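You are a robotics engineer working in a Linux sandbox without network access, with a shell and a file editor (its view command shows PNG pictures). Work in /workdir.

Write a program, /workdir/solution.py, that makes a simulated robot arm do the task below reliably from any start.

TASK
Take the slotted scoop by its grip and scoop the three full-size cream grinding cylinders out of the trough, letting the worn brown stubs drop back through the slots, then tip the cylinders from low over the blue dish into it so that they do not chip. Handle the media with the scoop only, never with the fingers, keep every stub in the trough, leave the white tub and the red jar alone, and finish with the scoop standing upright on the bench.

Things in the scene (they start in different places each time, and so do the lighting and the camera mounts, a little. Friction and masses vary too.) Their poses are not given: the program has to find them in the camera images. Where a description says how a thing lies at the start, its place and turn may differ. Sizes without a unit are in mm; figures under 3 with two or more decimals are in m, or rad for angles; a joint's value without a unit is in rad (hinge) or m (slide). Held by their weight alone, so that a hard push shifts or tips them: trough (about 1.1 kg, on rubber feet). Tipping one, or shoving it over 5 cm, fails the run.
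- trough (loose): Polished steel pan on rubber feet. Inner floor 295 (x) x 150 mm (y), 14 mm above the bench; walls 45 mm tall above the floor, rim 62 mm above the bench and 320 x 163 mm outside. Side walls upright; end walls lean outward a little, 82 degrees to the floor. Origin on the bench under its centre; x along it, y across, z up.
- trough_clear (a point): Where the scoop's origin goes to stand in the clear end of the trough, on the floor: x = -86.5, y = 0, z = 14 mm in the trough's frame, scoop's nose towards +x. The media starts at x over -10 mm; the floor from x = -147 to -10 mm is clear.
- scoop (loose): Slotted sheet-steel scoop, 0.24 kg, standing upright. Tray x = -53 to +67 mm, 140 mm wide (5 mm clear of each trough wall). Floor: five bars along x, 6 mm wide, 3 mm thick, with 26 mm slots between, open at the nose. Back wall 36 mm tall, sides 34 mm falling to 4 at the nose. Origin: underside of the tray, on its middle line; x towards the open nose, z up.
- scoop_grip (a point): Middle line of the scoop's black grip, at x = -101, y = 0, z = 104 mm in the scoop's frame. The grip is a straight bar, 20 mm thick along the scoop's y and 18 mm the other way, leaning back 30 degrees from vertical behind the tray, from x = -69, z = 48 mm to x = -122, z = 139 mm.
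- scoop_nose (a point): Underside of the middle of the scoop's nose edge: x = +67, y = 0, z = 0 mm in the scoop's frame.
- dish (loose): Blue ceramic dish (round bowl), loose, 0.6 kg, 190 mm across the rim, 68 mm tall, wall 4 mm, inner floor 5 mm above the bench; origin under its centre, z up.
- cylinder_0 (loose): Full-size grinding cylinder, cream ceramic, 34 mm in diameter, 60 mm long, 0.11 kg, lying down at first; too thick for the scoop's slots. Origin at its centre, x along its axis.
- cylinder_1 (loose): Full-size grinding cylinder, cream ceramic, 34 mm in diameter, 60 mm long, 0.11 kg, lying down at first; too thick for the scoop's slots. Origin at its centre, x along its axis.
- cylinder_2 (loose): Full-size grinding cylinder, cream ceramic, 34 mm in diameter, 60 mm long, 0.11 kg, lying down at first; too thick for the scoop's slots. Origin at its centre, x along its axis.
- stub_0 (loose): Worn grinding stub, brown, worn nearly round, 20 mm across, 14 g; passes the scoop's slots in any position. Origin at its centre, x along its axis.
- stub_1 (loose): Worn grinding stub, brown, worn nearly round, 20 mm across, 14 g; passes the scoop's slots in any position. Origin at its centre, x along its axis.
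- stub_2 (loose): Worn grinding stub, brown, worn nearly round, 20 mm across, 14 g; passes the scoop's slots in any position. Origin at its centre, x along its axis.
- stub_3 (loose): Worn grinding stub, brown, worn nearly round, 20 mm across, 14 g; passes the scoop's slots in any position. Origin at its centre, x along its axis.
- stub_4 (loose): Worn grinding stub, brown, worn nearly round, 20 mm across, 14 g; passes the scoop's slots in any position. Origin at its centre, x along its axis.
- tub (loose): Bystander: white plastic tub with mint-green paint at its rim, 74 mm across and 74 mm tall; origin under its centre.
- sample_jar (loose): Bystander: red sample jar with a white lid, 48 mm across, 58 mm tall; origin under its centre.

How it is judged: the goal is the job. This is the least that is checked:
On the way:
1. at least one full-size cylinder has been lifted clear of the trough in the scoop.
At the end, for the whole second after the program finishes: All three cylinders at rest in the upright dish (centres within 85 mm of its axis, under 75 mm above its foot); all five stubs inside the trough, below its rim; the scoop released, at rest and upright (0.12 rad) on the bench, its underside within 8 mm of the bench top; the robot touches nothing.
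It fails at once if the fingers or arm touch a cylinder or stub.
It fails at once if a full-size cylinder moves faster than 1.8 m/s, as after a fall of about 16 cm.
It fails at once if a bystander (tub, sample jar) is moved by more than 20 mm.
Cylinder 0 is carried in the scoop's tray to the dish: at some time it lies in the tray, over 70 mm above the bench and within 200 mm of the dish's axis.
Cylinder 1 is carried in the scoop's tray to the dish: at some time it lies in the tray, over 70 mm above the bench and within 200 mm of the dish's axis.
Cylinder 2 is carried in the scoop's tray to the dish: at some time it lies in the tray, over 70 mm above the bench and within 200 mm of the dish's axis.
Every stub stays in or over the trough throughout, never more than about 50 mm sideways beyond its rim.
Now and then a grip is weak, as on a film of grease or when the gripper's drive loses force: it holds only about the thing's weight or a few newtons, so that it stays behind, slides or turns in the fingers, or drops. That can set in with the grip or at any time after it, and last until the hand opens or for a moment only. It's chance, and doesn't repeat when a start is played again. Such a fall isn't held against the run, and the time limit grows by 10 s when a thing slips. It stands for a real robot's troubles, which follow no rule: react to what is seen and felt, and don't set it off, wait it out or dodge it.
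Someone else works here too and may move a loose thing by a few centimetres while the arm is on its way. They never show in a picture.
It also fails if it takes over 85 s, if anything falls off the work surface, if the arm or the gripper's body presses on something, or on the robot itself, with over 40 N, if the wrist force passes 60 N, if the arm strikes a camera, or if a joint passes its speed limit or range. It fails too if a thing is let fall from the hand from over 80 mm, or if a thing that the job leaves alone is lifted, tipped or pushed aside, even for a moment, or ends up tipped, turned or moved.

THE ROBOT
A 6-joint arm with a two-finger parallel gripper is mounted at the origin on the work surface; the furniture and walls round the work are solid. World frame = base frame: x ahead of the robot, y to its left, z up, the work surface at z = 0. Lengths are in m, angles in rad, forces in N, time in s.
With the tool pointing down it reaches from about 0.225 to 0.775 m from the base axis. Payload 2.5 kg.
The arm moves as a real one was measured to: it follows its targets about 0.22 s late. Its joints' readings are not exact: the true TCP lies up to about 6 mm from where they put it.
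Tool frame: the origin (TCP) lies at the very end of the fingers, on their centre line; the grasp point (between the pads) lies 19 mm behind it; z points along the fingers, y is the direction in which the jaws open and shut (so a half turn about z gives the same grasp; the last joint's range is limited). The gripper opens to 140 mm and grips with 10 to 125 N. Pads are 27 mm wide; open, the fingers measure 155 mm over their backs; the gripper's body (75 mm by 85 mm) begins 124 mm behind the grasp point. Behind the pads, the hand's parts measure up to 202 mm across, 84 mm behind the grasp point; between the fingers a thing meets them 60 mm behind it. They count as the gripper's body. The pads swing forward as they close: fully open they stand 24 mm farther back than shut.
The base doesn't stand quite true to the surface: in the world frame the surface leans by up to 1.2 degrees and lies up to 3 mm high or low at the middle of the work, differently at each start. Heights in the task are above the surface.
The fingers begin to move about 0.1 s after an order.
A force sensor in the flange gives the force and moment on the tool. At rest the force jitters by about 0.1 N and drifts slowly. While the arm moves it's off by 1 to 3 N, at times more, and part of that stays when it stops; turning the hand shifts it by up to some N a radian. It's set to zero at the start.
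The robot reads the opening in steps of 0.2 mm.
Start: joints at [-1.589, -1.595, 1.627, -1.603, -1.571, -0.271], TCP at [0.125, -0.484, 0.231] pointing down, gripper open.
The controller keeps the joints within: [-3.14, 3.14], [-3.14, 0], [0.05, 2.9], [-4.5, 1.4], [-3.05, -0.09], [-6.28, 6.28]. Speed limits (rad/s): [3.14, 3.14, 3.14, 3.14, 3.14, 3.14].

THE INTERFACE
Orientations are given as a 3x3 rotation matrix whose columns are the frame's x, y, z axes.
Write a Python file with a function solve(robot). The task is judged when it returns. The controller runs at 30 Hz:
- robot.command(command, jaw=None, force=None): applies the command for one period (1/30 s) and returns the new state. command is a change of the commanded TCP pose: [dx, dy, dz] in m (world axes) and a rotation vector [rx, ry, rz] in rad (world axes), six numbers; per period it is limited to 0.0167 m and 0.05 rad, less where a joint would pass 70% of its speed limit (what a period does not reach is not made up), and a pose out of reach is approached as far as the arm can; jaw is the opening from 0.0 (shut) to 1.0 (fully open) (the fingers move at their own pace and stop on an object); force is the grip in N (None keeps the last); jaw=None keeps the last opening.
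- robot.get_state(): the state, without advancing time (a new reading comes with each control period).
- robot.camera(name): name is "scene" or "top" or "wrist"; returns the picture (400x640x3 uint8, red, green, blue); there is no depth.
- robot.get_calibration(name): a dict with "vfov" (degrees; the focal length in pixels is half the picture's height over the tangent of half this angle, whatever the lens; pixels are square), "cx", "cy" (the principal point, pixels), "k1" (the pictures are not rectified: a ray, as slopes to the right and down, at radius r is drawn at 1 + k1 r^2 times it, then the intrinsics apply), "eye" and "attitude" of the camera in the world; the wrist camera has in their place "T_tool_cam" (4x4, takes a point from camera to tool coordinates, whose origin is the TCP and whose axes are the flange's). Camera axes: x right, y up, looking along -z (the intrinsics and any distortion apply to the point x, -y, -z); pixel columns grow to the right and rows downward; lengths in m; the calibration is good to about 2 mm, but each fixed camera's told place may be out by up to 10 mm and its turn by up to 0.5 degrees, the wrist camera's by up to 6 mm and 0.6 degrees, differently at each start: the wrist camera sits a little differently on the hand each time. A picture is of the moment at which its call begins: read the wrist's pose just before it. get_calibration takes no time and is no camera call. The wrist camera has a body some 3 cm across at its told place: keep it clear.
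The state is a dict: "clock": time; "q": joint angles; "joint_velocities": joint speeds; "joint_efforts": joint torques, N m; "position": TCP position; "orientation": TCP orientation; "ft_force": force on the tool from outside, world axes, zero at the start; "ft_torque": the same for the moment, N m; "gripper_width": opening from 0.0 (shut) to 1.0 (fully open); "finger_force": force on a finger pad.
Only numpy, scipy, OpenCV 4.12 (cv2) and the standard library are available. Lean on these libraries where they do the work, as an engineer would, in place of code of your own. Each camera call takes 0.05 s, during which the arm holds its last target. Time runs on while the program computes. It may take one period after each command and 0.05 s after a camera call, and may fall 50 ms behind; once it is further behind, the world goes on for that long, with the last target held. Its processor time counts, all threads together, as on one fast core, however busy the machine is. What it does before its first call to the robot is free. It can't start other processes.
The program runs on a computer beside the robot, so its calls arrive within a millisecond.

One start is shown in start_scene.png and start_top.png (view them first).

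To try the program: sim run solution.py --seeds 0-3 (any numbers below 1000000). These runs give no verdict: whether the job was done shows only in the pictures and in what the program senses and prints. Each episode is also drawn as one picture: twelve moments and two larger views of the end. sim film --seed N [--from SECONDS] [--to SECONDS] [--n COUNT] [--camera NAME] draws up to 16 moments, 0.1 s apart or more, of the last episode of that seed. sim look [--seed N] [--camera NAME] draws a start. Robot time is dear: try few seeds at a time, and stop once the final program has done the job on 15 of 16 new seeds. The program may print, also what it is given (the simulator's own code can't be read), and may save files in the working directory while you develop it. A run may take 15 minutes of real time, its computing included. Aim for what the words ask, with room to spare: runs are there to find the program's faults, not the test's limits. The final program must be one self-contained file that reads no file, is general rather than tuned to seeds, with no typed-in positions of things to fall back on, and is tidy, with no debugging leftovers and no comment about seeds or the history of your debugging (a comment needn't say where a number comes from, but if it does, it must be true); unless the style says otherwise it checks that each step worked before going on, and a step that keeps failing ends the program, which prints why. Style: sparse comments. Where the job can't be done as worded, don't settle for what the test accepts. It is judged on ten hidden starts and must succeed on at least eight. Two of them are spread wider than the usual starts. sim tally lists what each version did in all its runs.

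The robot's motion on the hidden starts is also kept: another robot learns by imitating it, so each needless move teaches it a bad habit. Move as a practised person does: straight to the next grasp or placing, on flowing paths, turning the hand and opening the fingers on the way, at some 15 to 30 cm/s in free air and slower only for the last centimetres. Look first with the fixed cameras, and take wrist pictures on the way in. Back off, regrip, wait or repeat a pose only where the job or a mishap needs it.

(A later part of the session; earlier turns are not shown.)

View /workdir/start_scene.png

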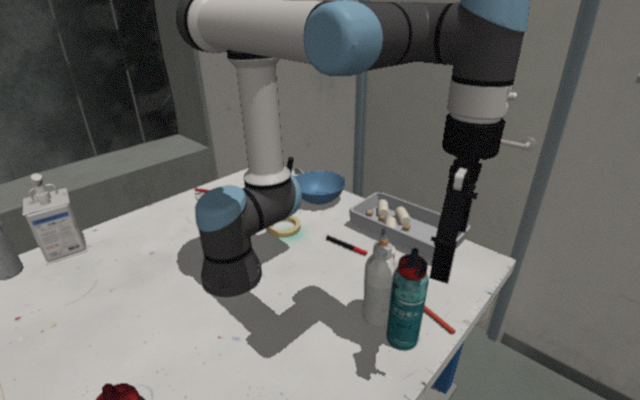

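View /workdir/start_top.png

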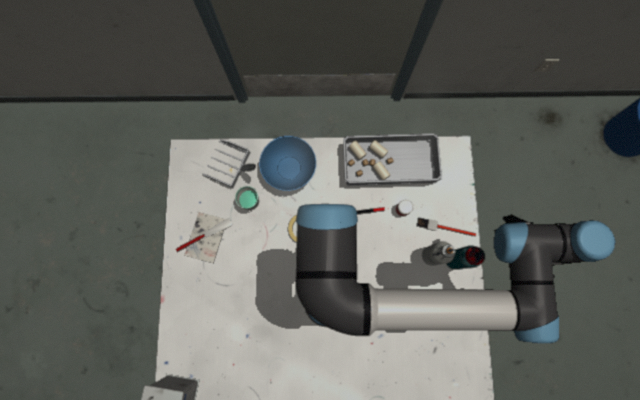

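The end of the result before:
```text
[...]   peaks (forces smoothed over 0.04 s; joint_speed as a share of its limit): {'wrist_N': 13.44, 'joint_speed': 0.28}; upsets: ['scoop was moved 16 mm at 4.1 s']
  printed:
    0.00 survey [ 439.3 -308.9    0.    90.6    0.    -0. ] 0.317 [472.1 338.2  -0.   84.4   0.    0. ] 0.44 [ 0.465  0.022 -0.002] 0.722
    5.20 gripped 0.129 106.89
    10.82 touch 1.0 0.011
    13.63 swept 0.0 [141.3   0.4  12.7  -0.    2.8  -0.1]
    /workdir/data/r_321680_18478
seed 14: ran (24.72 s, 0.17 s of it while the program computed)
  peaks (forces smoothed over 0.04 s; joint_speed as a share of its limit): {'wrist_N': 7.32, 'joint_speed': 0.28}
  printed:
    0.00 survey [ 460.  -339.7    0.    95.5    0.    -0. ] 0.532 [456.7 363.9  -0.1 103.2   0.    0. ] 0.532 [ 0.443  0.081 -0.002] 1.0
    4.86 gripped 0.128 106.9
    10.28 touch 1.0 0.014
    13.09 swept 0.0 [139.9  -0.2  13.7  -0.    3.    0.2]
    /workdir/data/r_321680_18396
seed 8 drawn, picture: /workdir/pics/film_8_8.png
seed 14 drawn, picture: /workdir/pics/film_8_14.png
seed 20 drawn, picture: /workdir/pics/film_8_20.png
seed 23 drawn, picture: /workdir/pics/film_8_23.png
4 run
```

```bash
cd /workdir; sed -i "s|r_{cal\[\"top\"\]\[\"cx\"\]:.3f}'.replace('.', '')|r_{int(abs(cal[\"top\"][\"eye\"][0]) * 1e6) % 1000:03d}'|" dev/rec.py; grep name dev/rec.py | head -1; cd data; for p in 18386:s20 18426:s23 18478:s8 18396:s14 18148:s2; do for e in pkl txt; do mv r_321680_${p%:*}.$e r_${p#*:}_a.$e; done; done; cd ..; head -70 data/r_s23_a.txt; python3 dev/plot.py s23 0 40 24
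```

View /workdir/m.png

```text
    name = f'/workdir/data/r_{int(abs(cal["top"]["eye"][0]) * 1e6) % 1000:03d}' + f'_{int(_tm.time()) % 100000}'
0.00 survey [ 461.4 -326.9   -0.    83.9   -0.    -0. ] 0.385 [467.3  80.7  -0.   73.8   0.    0. ] 0.499 [ 0.422  0.423 -0.002] 1.0
2.04 track [469.6  89.2   5.5  73.5   0.9  -0.7] 0.413 0.9
2.42 track [469.4  87.2   5.6  74.3   1.    0.1] 0.424 0.779
2.77 track [469.5  87.2   8.2  73.2   1.   -0.7] 0.498 0.897
3.09 track [490.9 103.2   7.9  73.2   1.5  -0.9] 0.523 0.954
3.41 track [490.6 104.    9.6  72.9   0.2  -0.7] 0.512 0.954
3.73 track [490.1 104.5   9.9  73.1  -0.2  -0.8] 0.48 0.954
4.34 gripped 0.128 107.006
4.38 held [-1.262 -2.11   1.032 -0.278  0.64   0.701] 0.431 0.939
4.79 held [  0.838  -1.711 -10.016  -0.208   0.895  -0.072] 0.429 0.939
5.17 held [ 0.603 -0.668 -2.883 -0.014  0.277 -2.089] 0.202 0.939
5.17 track [ 464.3 -331.    -5.4   84.     0.1   -0.1] 0.56 0.078
5.17 nose [491.8   2.   78.1 -10.7   0.7  -0.3] [-8.45   1.672  0.697]
5.56 held [ 7.584 -4.588 -6.728 -0.065  0.081 -1.297] 0.163 0.939
5.56 track [ 465.5 -325.1   -1.9   84.3    0.    -0.3] 0.554 0.163
5.56 nose [423.4  -0.5  96.7  -9.8   0.9  -0.2] [-8.043  0.89  -0.355]
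5.97 held [-5.045 -3.2    0.468 -0.065  0.243 -0.508] 0.067 1.0
5.97 track [ 467.8 -319.     0.2   84.6   -0.    -0.4] 0.488 0.378
5.97 nose [304.3   1.3  99.   -7.6   1.4   0.3] [-9.494  0.023  1.157]
6.36 held [ 4.669 -5.878  4.286 -0.143 -0.278  0.489] 0.113 0.939
6.36 track [ 468.8 -316.3    2.5   84.5    0.4   -0.4] 0.399 0.597
6.36 nose [204.3  -0.   98.4  -5.    1.9   0.2] [-7.473 -0.117 -0.334]
6.74 held [ 2.804 -4.24  -3.778 -0.016  0.204  0.752] 0.174 0.939
6.74 track [ 463.6 -314.9    0.5   84.     0.1   -0.2] 0.455 0.561
6.74 nose [103.7  -6.5  96.4  -2.    2.3  -0.2] [-6.41   0.146  0.907]
7.12 held [-7.846 -4.303 -4.459 -0.018  0.684 -0.444] 0.146 1.0
7.12 track [ 462.5 -339.5    1.1   84.1    0.4   -0.5] 0.455 0.455
7.12 nose [32.6 -3.  94.  -0.3  2.5  0.1] [-7.43  -0.942  0.064]
7.51 held [-8.243 -6.877 -3.378 -0.122  0.489 -0.448] 0.24 1.0
7.51 track [ 462.5 -321.3   -9.4   84.2   -0.1   -0.4] 0.532 0.416
7.51 nose [-28.6  -1.5 105.4  -0.1   3.3   0.1] [-7.305  0.837 -0.405]
7.83 held [ 0.011 -7.864 -6.147 -0.122  0.352 -0.488] 0.244 0.939
7.83 track [ 459.8 -350.1  -10.3   84.5   -0.2   -0.4] 0.399 0.399
7.83 nose [-34.   -3.2  99.9  -0.1   3.5  -0.1] [-7.973 -0.938  0.697]
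8.14 held [-6.294 -4.673 -6.569  0.015  0.402 -0.288] 0.126 1.0
8.14 track [ 473.8 -322.3   -9.4   84.5   -0.    -0.3] 0.45 0.448
8.14 nose [-24.4  11.3  70.1  -0.3   3.2  -0.1] [-7.373  0.102 -0.097]
9.59 touch 0.0 0.008
9.62 held [ 5.871  0.348  5.953  0.018 -0.734 -0.217] 0.142 0.939
9.62 track [ 472.  -340.4  -11.7   84.4    0.2    0. ] 0.417 0.51
9.62 nose [-1.4  0.   9.7  0.1  2.8 -0.3] [-8.139 -0.529  0.208]
10.04 held [-0.845  0.714  8.489  0.047 -0.432 -0.291] 0.136 0.939
10.04 track [ 472.  -339.7  -12.1   84.4    0.1    0.1] 0.407 0.495
10.04 nose [ 0.2  0.4  8.   0.2  2.9 -0.1] [-8.144 -0.229 -0.174]
10.46 held [ 0.044 -1.219 -5.735 -0.026  0.359 -0.522] 0.107 0.939
10.46 track [ 471.6 -343.4  -12.5   84.3    0.3   -0.1] 0.382 0.577
10.46 nose [14.2  3.5  4.   0.1  3.   0. ] [-7.681  0.238 -0.012]
10.88 held [ 4.94  -8.236 -1.967 -0.219 -0.195 -0.835] 0.134 0.939
10.88 track [ 457.9 -347.2   -1.6   84.1    0.4   -1. ] 0.442 0.539
10.88 nose [ 49.2 -11.7   0.3   0.3   2.2   1. ] [-7.603 -0.785 -0.941]
11.29 held [ 5.274 -1.398  5.313 -0.012 -0.673 -0.131] 0.153 0.939
11.29 track [ 460.6 -349.2    6.3   84.1    0.5   -0.6] 0.464 0.564
11.29 nose [80.7 -4.   4.2  0.2  2.3  0.1] [-7.705 -0.454  0.523]
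11.71 held [ 5.926 -5.41   2.854 -0.128 -0.59  -0.674] 0.163 0.939
11.71 track [ 464.2 -352.3   17.2   84.2    0.7   -0.8] 0.562 0.649
11.71 nose [104.4   3.9  -6.   -0.3   2.6  -0. ] [-7.572 -0.576  0.134]
12.12 held [ 3.413 -4.284 -1.973 -0.002 -0.258  0.07 ] 0.115 0.939
12.12 track [ 464.7 -345.3   17.1   84.1    0.7   -0.9] 0.568 0.643
12.12 nose [120.7  -1.6  -4.7  -0.1   3.1   0.2] [-8.123  0.137 -0.532]
12.54 held [ 6.861  6.395  4.362  0.225 -0.41   1.133] 0.152 0.939
12.54 track [ 467.1 -319.1   16.7   84.2    0.6   -0.9] 0.608 0.628
12.54 nose [114.9  -0.7  10.    0.3   3.    0. ] [-7.635 -0.488  0.503]
12.96 held [-5.143  5.33  -0.187  0.006  0.395 -0.153] 0.138 0.939
12.96 track [ 466.9 -319.    16.8   84.2    0.8   -0.9] 0.572 0.723
12.96 nose [132.    2.9  10.6   0.1   2.8   0.1] [-8.184 -0.985  0.39 ]
12.96 swept 0.0 [132.    2.9  10.6   0.1   2.8   0.1]
13.38 held [ 6.389  8.367  4.76   0.218 -0.313  0.021] 0.159 0.939
13.79 held [ 5.74  -4.652  4.306 -0.111 -0.403 -0.075] 0.145 0.939
14.21 held [ 1.629 -1.139  2.881 -0.02   0.097  0.407] 0.156 0.939
14.62 held [-3.858  2.195 -4.219  0.005  0.518 -0.523] 0.173 0.939
```

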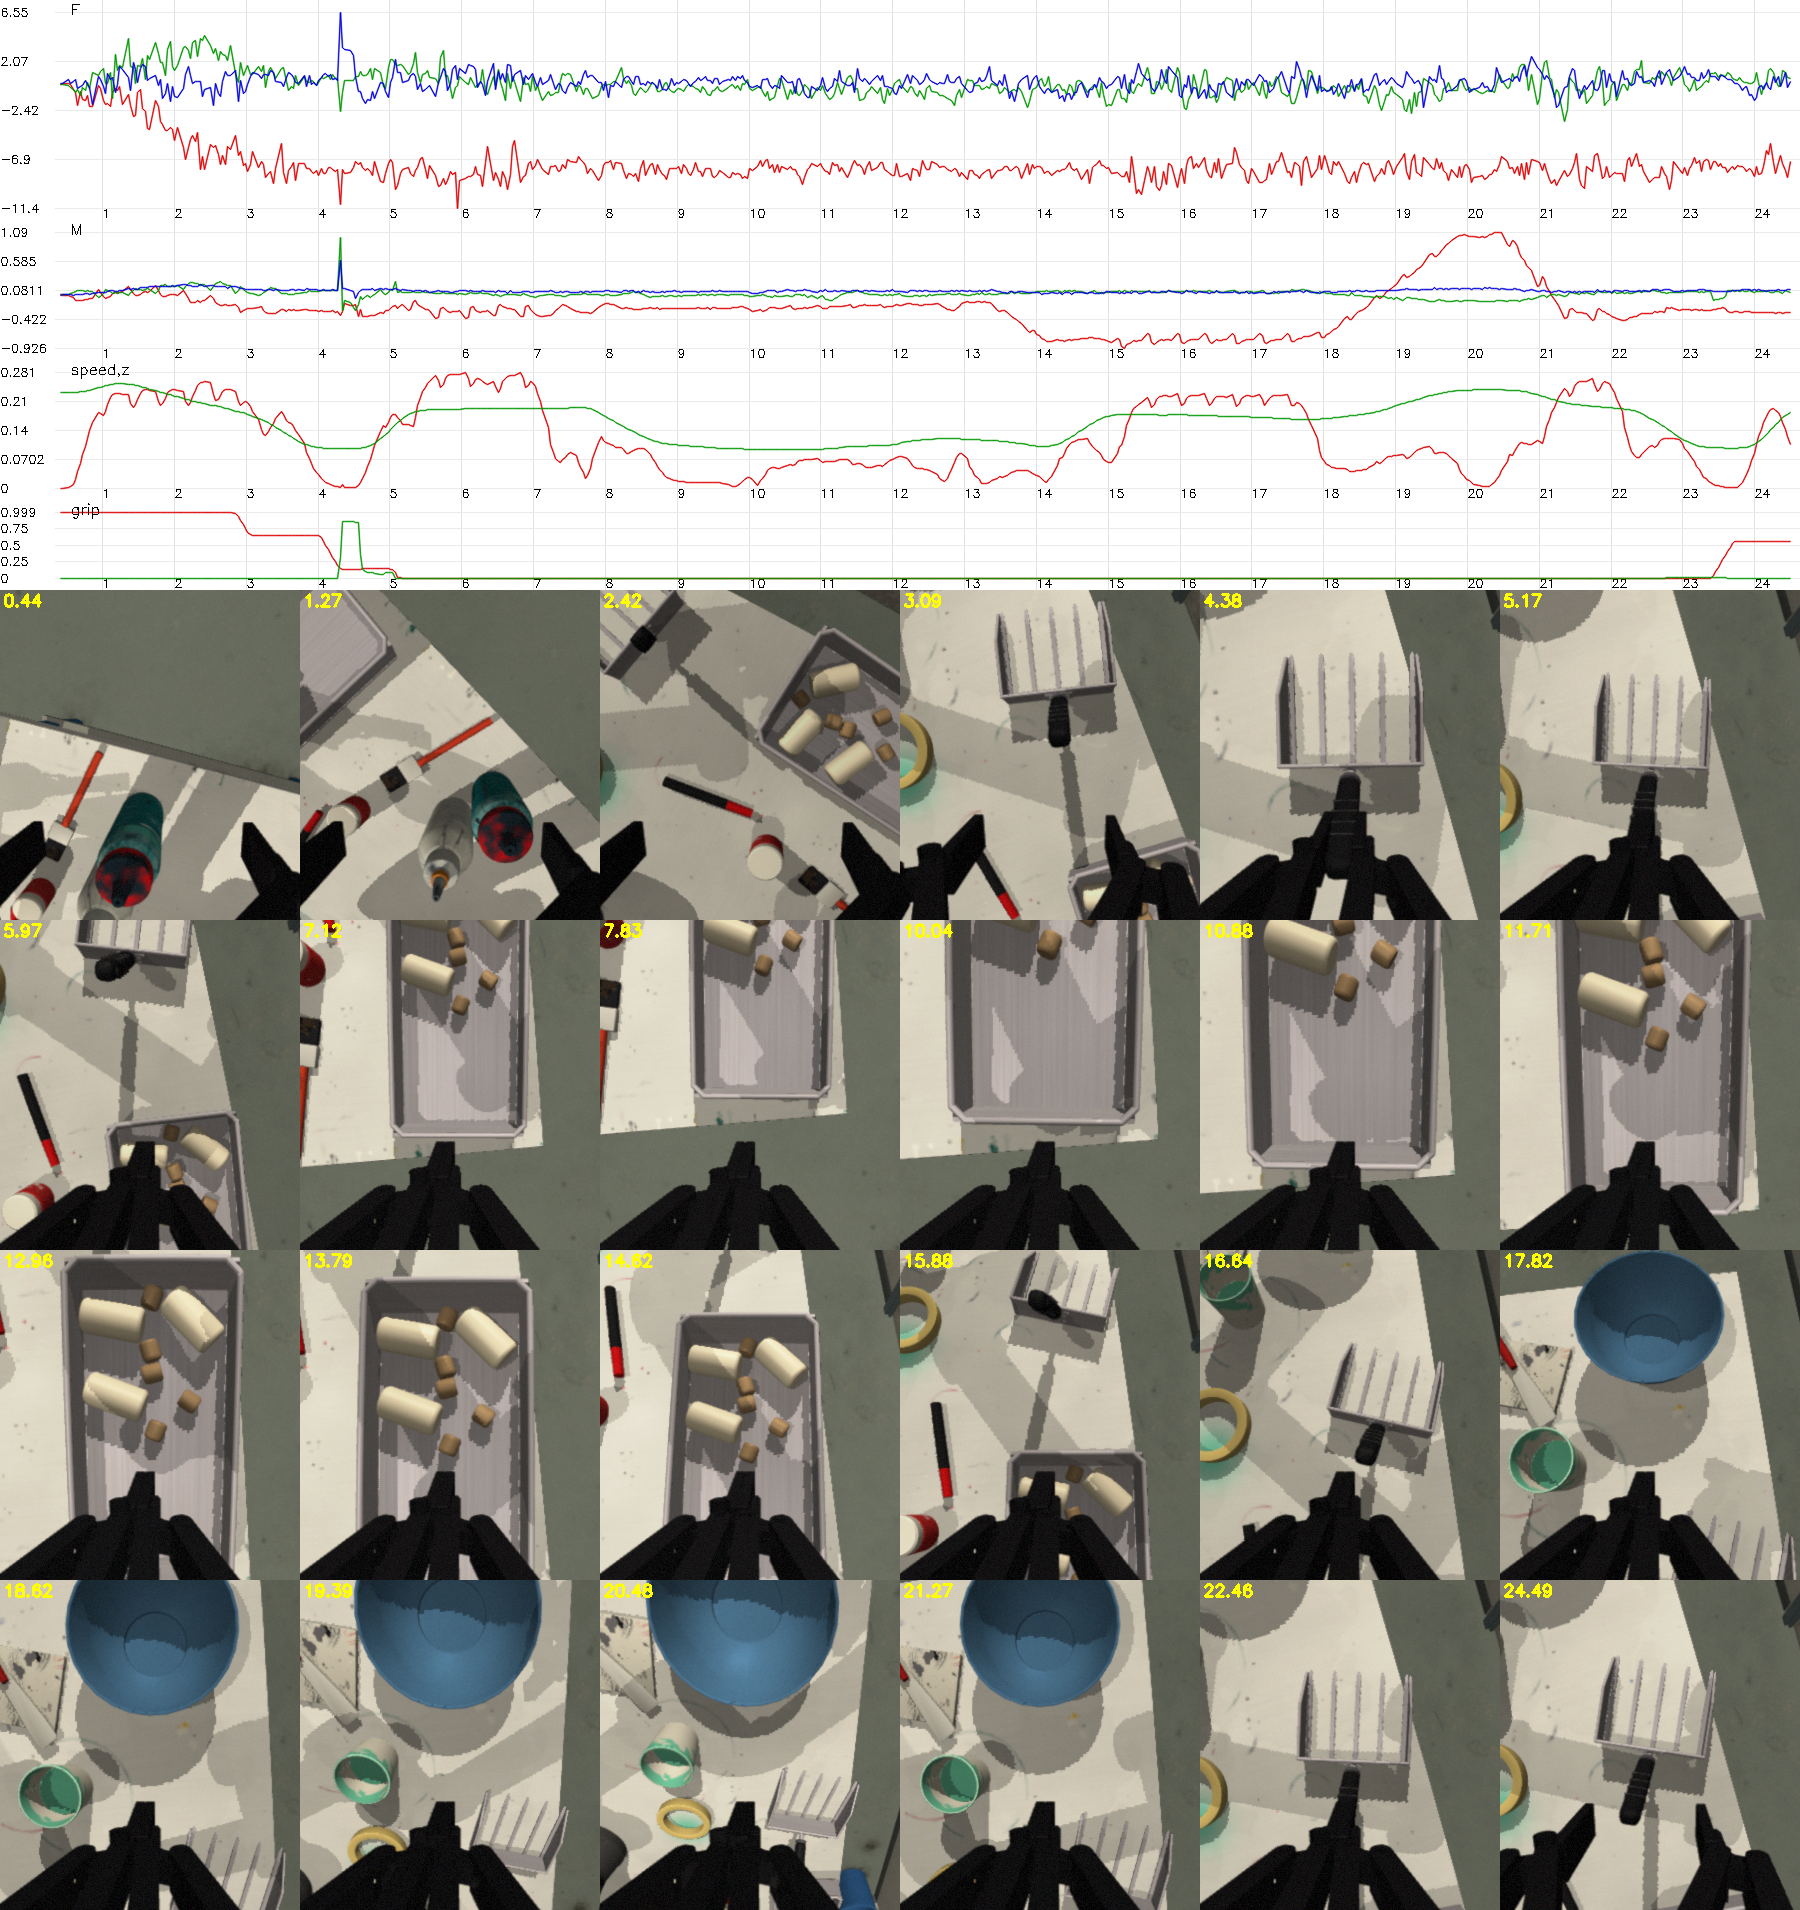

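```bash
cd /workdir; for s in s20 s8 s14; do echo $s; grep -E "track|dish" data/r_${s}_a.txt | cut -c1-80; done; python3 dev/plot.py s20 4 40 18; cp m.png m1.png;  python3 dev/plot.py s8 4 40 18; cp m.png m2.png; python3 dev/plot.py s14 4 40 18
```

View /workdir/m1.png

View /workdir/m2.png

View /workdir/m.png

```text
s20
2.18 track [456.1  73.2   5.9  70.3  -0.6  -0.8] 0.389 0.885
2.57 track [455.5  72.8   3.5  70.7   0.6  -0.1] 0.388 0.819
2.88 track [454.6  70.4   5.4  69.8   1.5  -0.5] 0.417 0.923
3.20 track [434.7  88.9   4.4  69.9   0.6  -0.7] 0.378 0.954
3.52 track [433.6  86.4   6.6  69.6  -0.   -0.9] 0.379 0.954
3.83 track [434.4  88.7   4.8  69.9   0.9  -0.7] 0.39 0.954
5.18 track [ 448.3 -248.3   10.2   95.7   -0.    -0.5] 0.383 0.448
5.60 track [ 451.5 -255.4   -2.1   95.7    0.    -0.5] 0.5 0.409
5.98 track [ 456.  -288.4   -4.2   95.8   -0.2   -0.5] 0.412 0.574
6.37 track [ 451.8 -243.4   -1.9   95.7    0.1   -0.4] 0.318 0.689
6.75 track [ 447.3 -253.6   -2.6   95.4    0.2   -0.2] 0.34 0.553
7.07 track [ 451.6 -248.2   12.7   95.4   -0.1   -0.1] 0.416 0.405
7.38 track [ 451.7 -248.7   13.    95.4    0.2   -0.2] 0.499 0.365
7.70 track [ 451.7 -248.4   12.6   95.6   -0.    -0.3] 0.43 0.373
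8.72 track [ 451.7 -248.5   13.1   95.2    0.1   -0.3] 0.43 0.453
9.10 track [ 451.4 -248.5   13.1   95.3    0.1   -0.2] 0.439 0.46
9.52 track [ 451.4 -248.8   13.2   95.3    0.1   -0.1] 0.391 0.51
9.93 track [ 451.5 -249.2   13.    95.3    0.3   -0.5] 0.431 0.583
10.32 track [ 451.2 -250.    12.6   95.4    0.5   -0.6] 0.425 0.656
10.73 track [ 448.5 -222.5   12.1   95.4    0.5   -0.6] 0.412 0.655
11.15 track [ 450.8 -248.5   12.2   95.4    0.5   -0.6] 0.388 0.804
13.23 dish [ 0.4    0.289 -0.001] 0.0
13.65 dish [ 0.4    0.289 -0.001] 0.0
14.07 dish [ 0.4    0.289 -0.001] 0.0
14.48 dish [ 0.411  0.291 -0.004] 0.292
14.90 dish [ 0.405  0.297 -0.001] 0.458
15.32 dish [ 0.405  0.3   -0.003] 0.639
s8
2.62 track [478.6 350.4  -4.1  82.1  -0.3   0.1] 0.304 0.54
3.00 track [475.9 341.3   1.2  82.2  -0.2   0. ] 0.418 0.372
3.38 track [475.  346.4   0.1  82.2   0.8   0. ] 0.424 0.747
3.70 track [474.7 345.1  -0.9  82.1   1.2  -0. ] 0.368 0.954
4.02 track [473.9 344.1   0.3  82.    1.2   0.1] 0.415 0.954
4.33 track [482.5 356.8   1.8  82.3   0.2  -0.3] 0.402 0.954
4.65 track [483.  360.7   2.   82.2  -0.1  -0.1] 0.379 0.954
6.00 track [ 439.3 -308.9    0.    90.6   -0.     0. ] 0.0 0.0
6.42 track [ 439.3 -308.9    0.    90.6   -0.     0. ] 0.0 0.0
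6.80 track [ 441.  -304.9   -0.1   90.5    0.     0. ] 0.259 0.033
7.18 track [ 439.5 -307.3   -1.9   93.6    0.    -0.1] 0.423 0.078
7.60 track [ 441.8 -303.6    0.    93.3   -0.1   -0. ] 0.488 0.121
7.98 track [ 444.1 -304.     5.    93.6    0.2   -0.5] 0.672 0.464
8.40 track [ 445.5 -304.2    5.4   93.5    0.    -0.6] 0.678 0.541
8.82 track [ 447.2 -304.9    4.6   93.4    0.1   -0.7] 0.624 0.434
9.13 track [ 447.9 -304.2    4.9   93.6   -0.    -0.4] 0.622 0.389
9.45 track [ 447.8 -304.1    4.4   93.5   -0.1   -0.5] 0.653 0.422
9.77 track [ 447.3 -303.9    5.5   93.3    0.1   -0.3] 0.606 0.398
10.85 track [ 447.  -304.4    5.4   93.3    0.1   -0.4] 0.698 0.466
11.27 track [ 446.9 -304.1    5.4   93.3    0.    -0.3] 0.682 0.473
11.68 track [ 446.5 -304.1    5.4   93.3   -0.    -0.4] 0.685 0.512
12.07 track [ 446.3 -304.     5.4   93.3    0.    -0.4] 0.696 0.538
12.48 track [ 445.7 -300.5    5.3   93.4    0.1   -0.5] 0.69 0.563
12.90 track [ 445.6 -303.8    5.3   93.4    0.    -0.6] 0.678 0.634
13.32 track [ 445.2 -303.5    5.5   93.4    0.2   -0.5] 0.649 0.687
15.40 dish [ 0.465  0.025 -0.004] 0.25
15.82 dish [ 0.47   0.032 -0.007] 0.514
16.23 dish [ 0.468  0.033 -0.001] 0.542
16.62 dish [ 0.467  0.033 -0.001] 0.639
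s14
2.73 track [462.6 356.8   0.9 103.5   0.   -0. ] 0.318 0.119
3.11 track [463.9 353.5   3.8 102.4   0.8  -0.2] 0.322 0.778
3.42 track [464.1 353.3   2.8 102.    1.4  -0.3] 0.477 0.954
3.74 track [462.9 358.4   4.2 101.9  -0.4  -0. ] 0.434 0.954
4.06 track [462.9 358.5   4.5 102.   -0.4  -0. ] 0.387 0.954
4.38 track [463.1 356.7   3.9 102.    0.5  -0. ] 0.427 0.954
5.72 track [ 460.  -339.7    0.    95.5   -0.     0. ] 0.0 0.0
6.11 track [ 460.  -339.7    0.    95.5   -0.     0. ] 0.0 0.0
6.49 track [ 460.  -339.7    0.    95.5   -0.     0. ] 0.0 0.0
6.88 track [ 469.4 -351.     0.2   94.6   -0.    -0.1] 0.313 0.128
7.29 track [ 458.4 -322.5   -5.4   97.6    0.1   -0.3] 0.341 0.454
7.67 track [ 461.2 -346.8    8.6   94.6   -0.4   -0.2] 0.467 0.65
8.06 track [ 462.2 -348.2   10.2   94.4    0.3   -0.3] 0.485 0.728
8.44 track [ 463.1 -348.5   10.1   94.6    0.4   -0.4] 0.507 0.532
8.76 track [ 463.4 -348.6    9.6   94.4    0.1   -0.3] 0.505 0.387
9.07 track [ 463.6 -348.9   10.    94.7    0.2   -0.2] 0.506 0.398
9.39 track [ 463.8 -349.1    9.9   94.7   -0.    -0.2] 0.554 0.376
10.31 track [ 464.  -349.3   10.3   94.6    0.1   -0.3] 0.562 0.467
10.69 track [ 464.  -349.2   10.    94.7    0.1   -0.3] 0.537 0.471
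11.11 track [ 463.8 -349.2    9.9   94.7    0.1   -0.3] 0.568 0.525
11.53 track [ 463.6 -349.2    9.9   94.6    0.2   -0.3] 0.541 0.593
11.94 track [ 465.2 -371.6    9.8   94.6    0.3   -0.3] 0.476 0.732
12.36 track [ 463.2 -349.4    9.9   94.6    0.3   -0.3] 0.49 0.728
12.78 track [ 463.1 -349.    10.    94.6    0.3   -0.5] 0.486 0.794
14.86 dish [ 0.443  0.081 -0.002] 0.0
15.28 dish [ 0.452  0.062 -0.003] 0.167
15.69 dish [ 0.449  0.072 -0.002] 0.417
16.11 dish [0.448 0.07  0.002] 0.486
16.49 dish [0.447 0.07  0.002] 0.639
```

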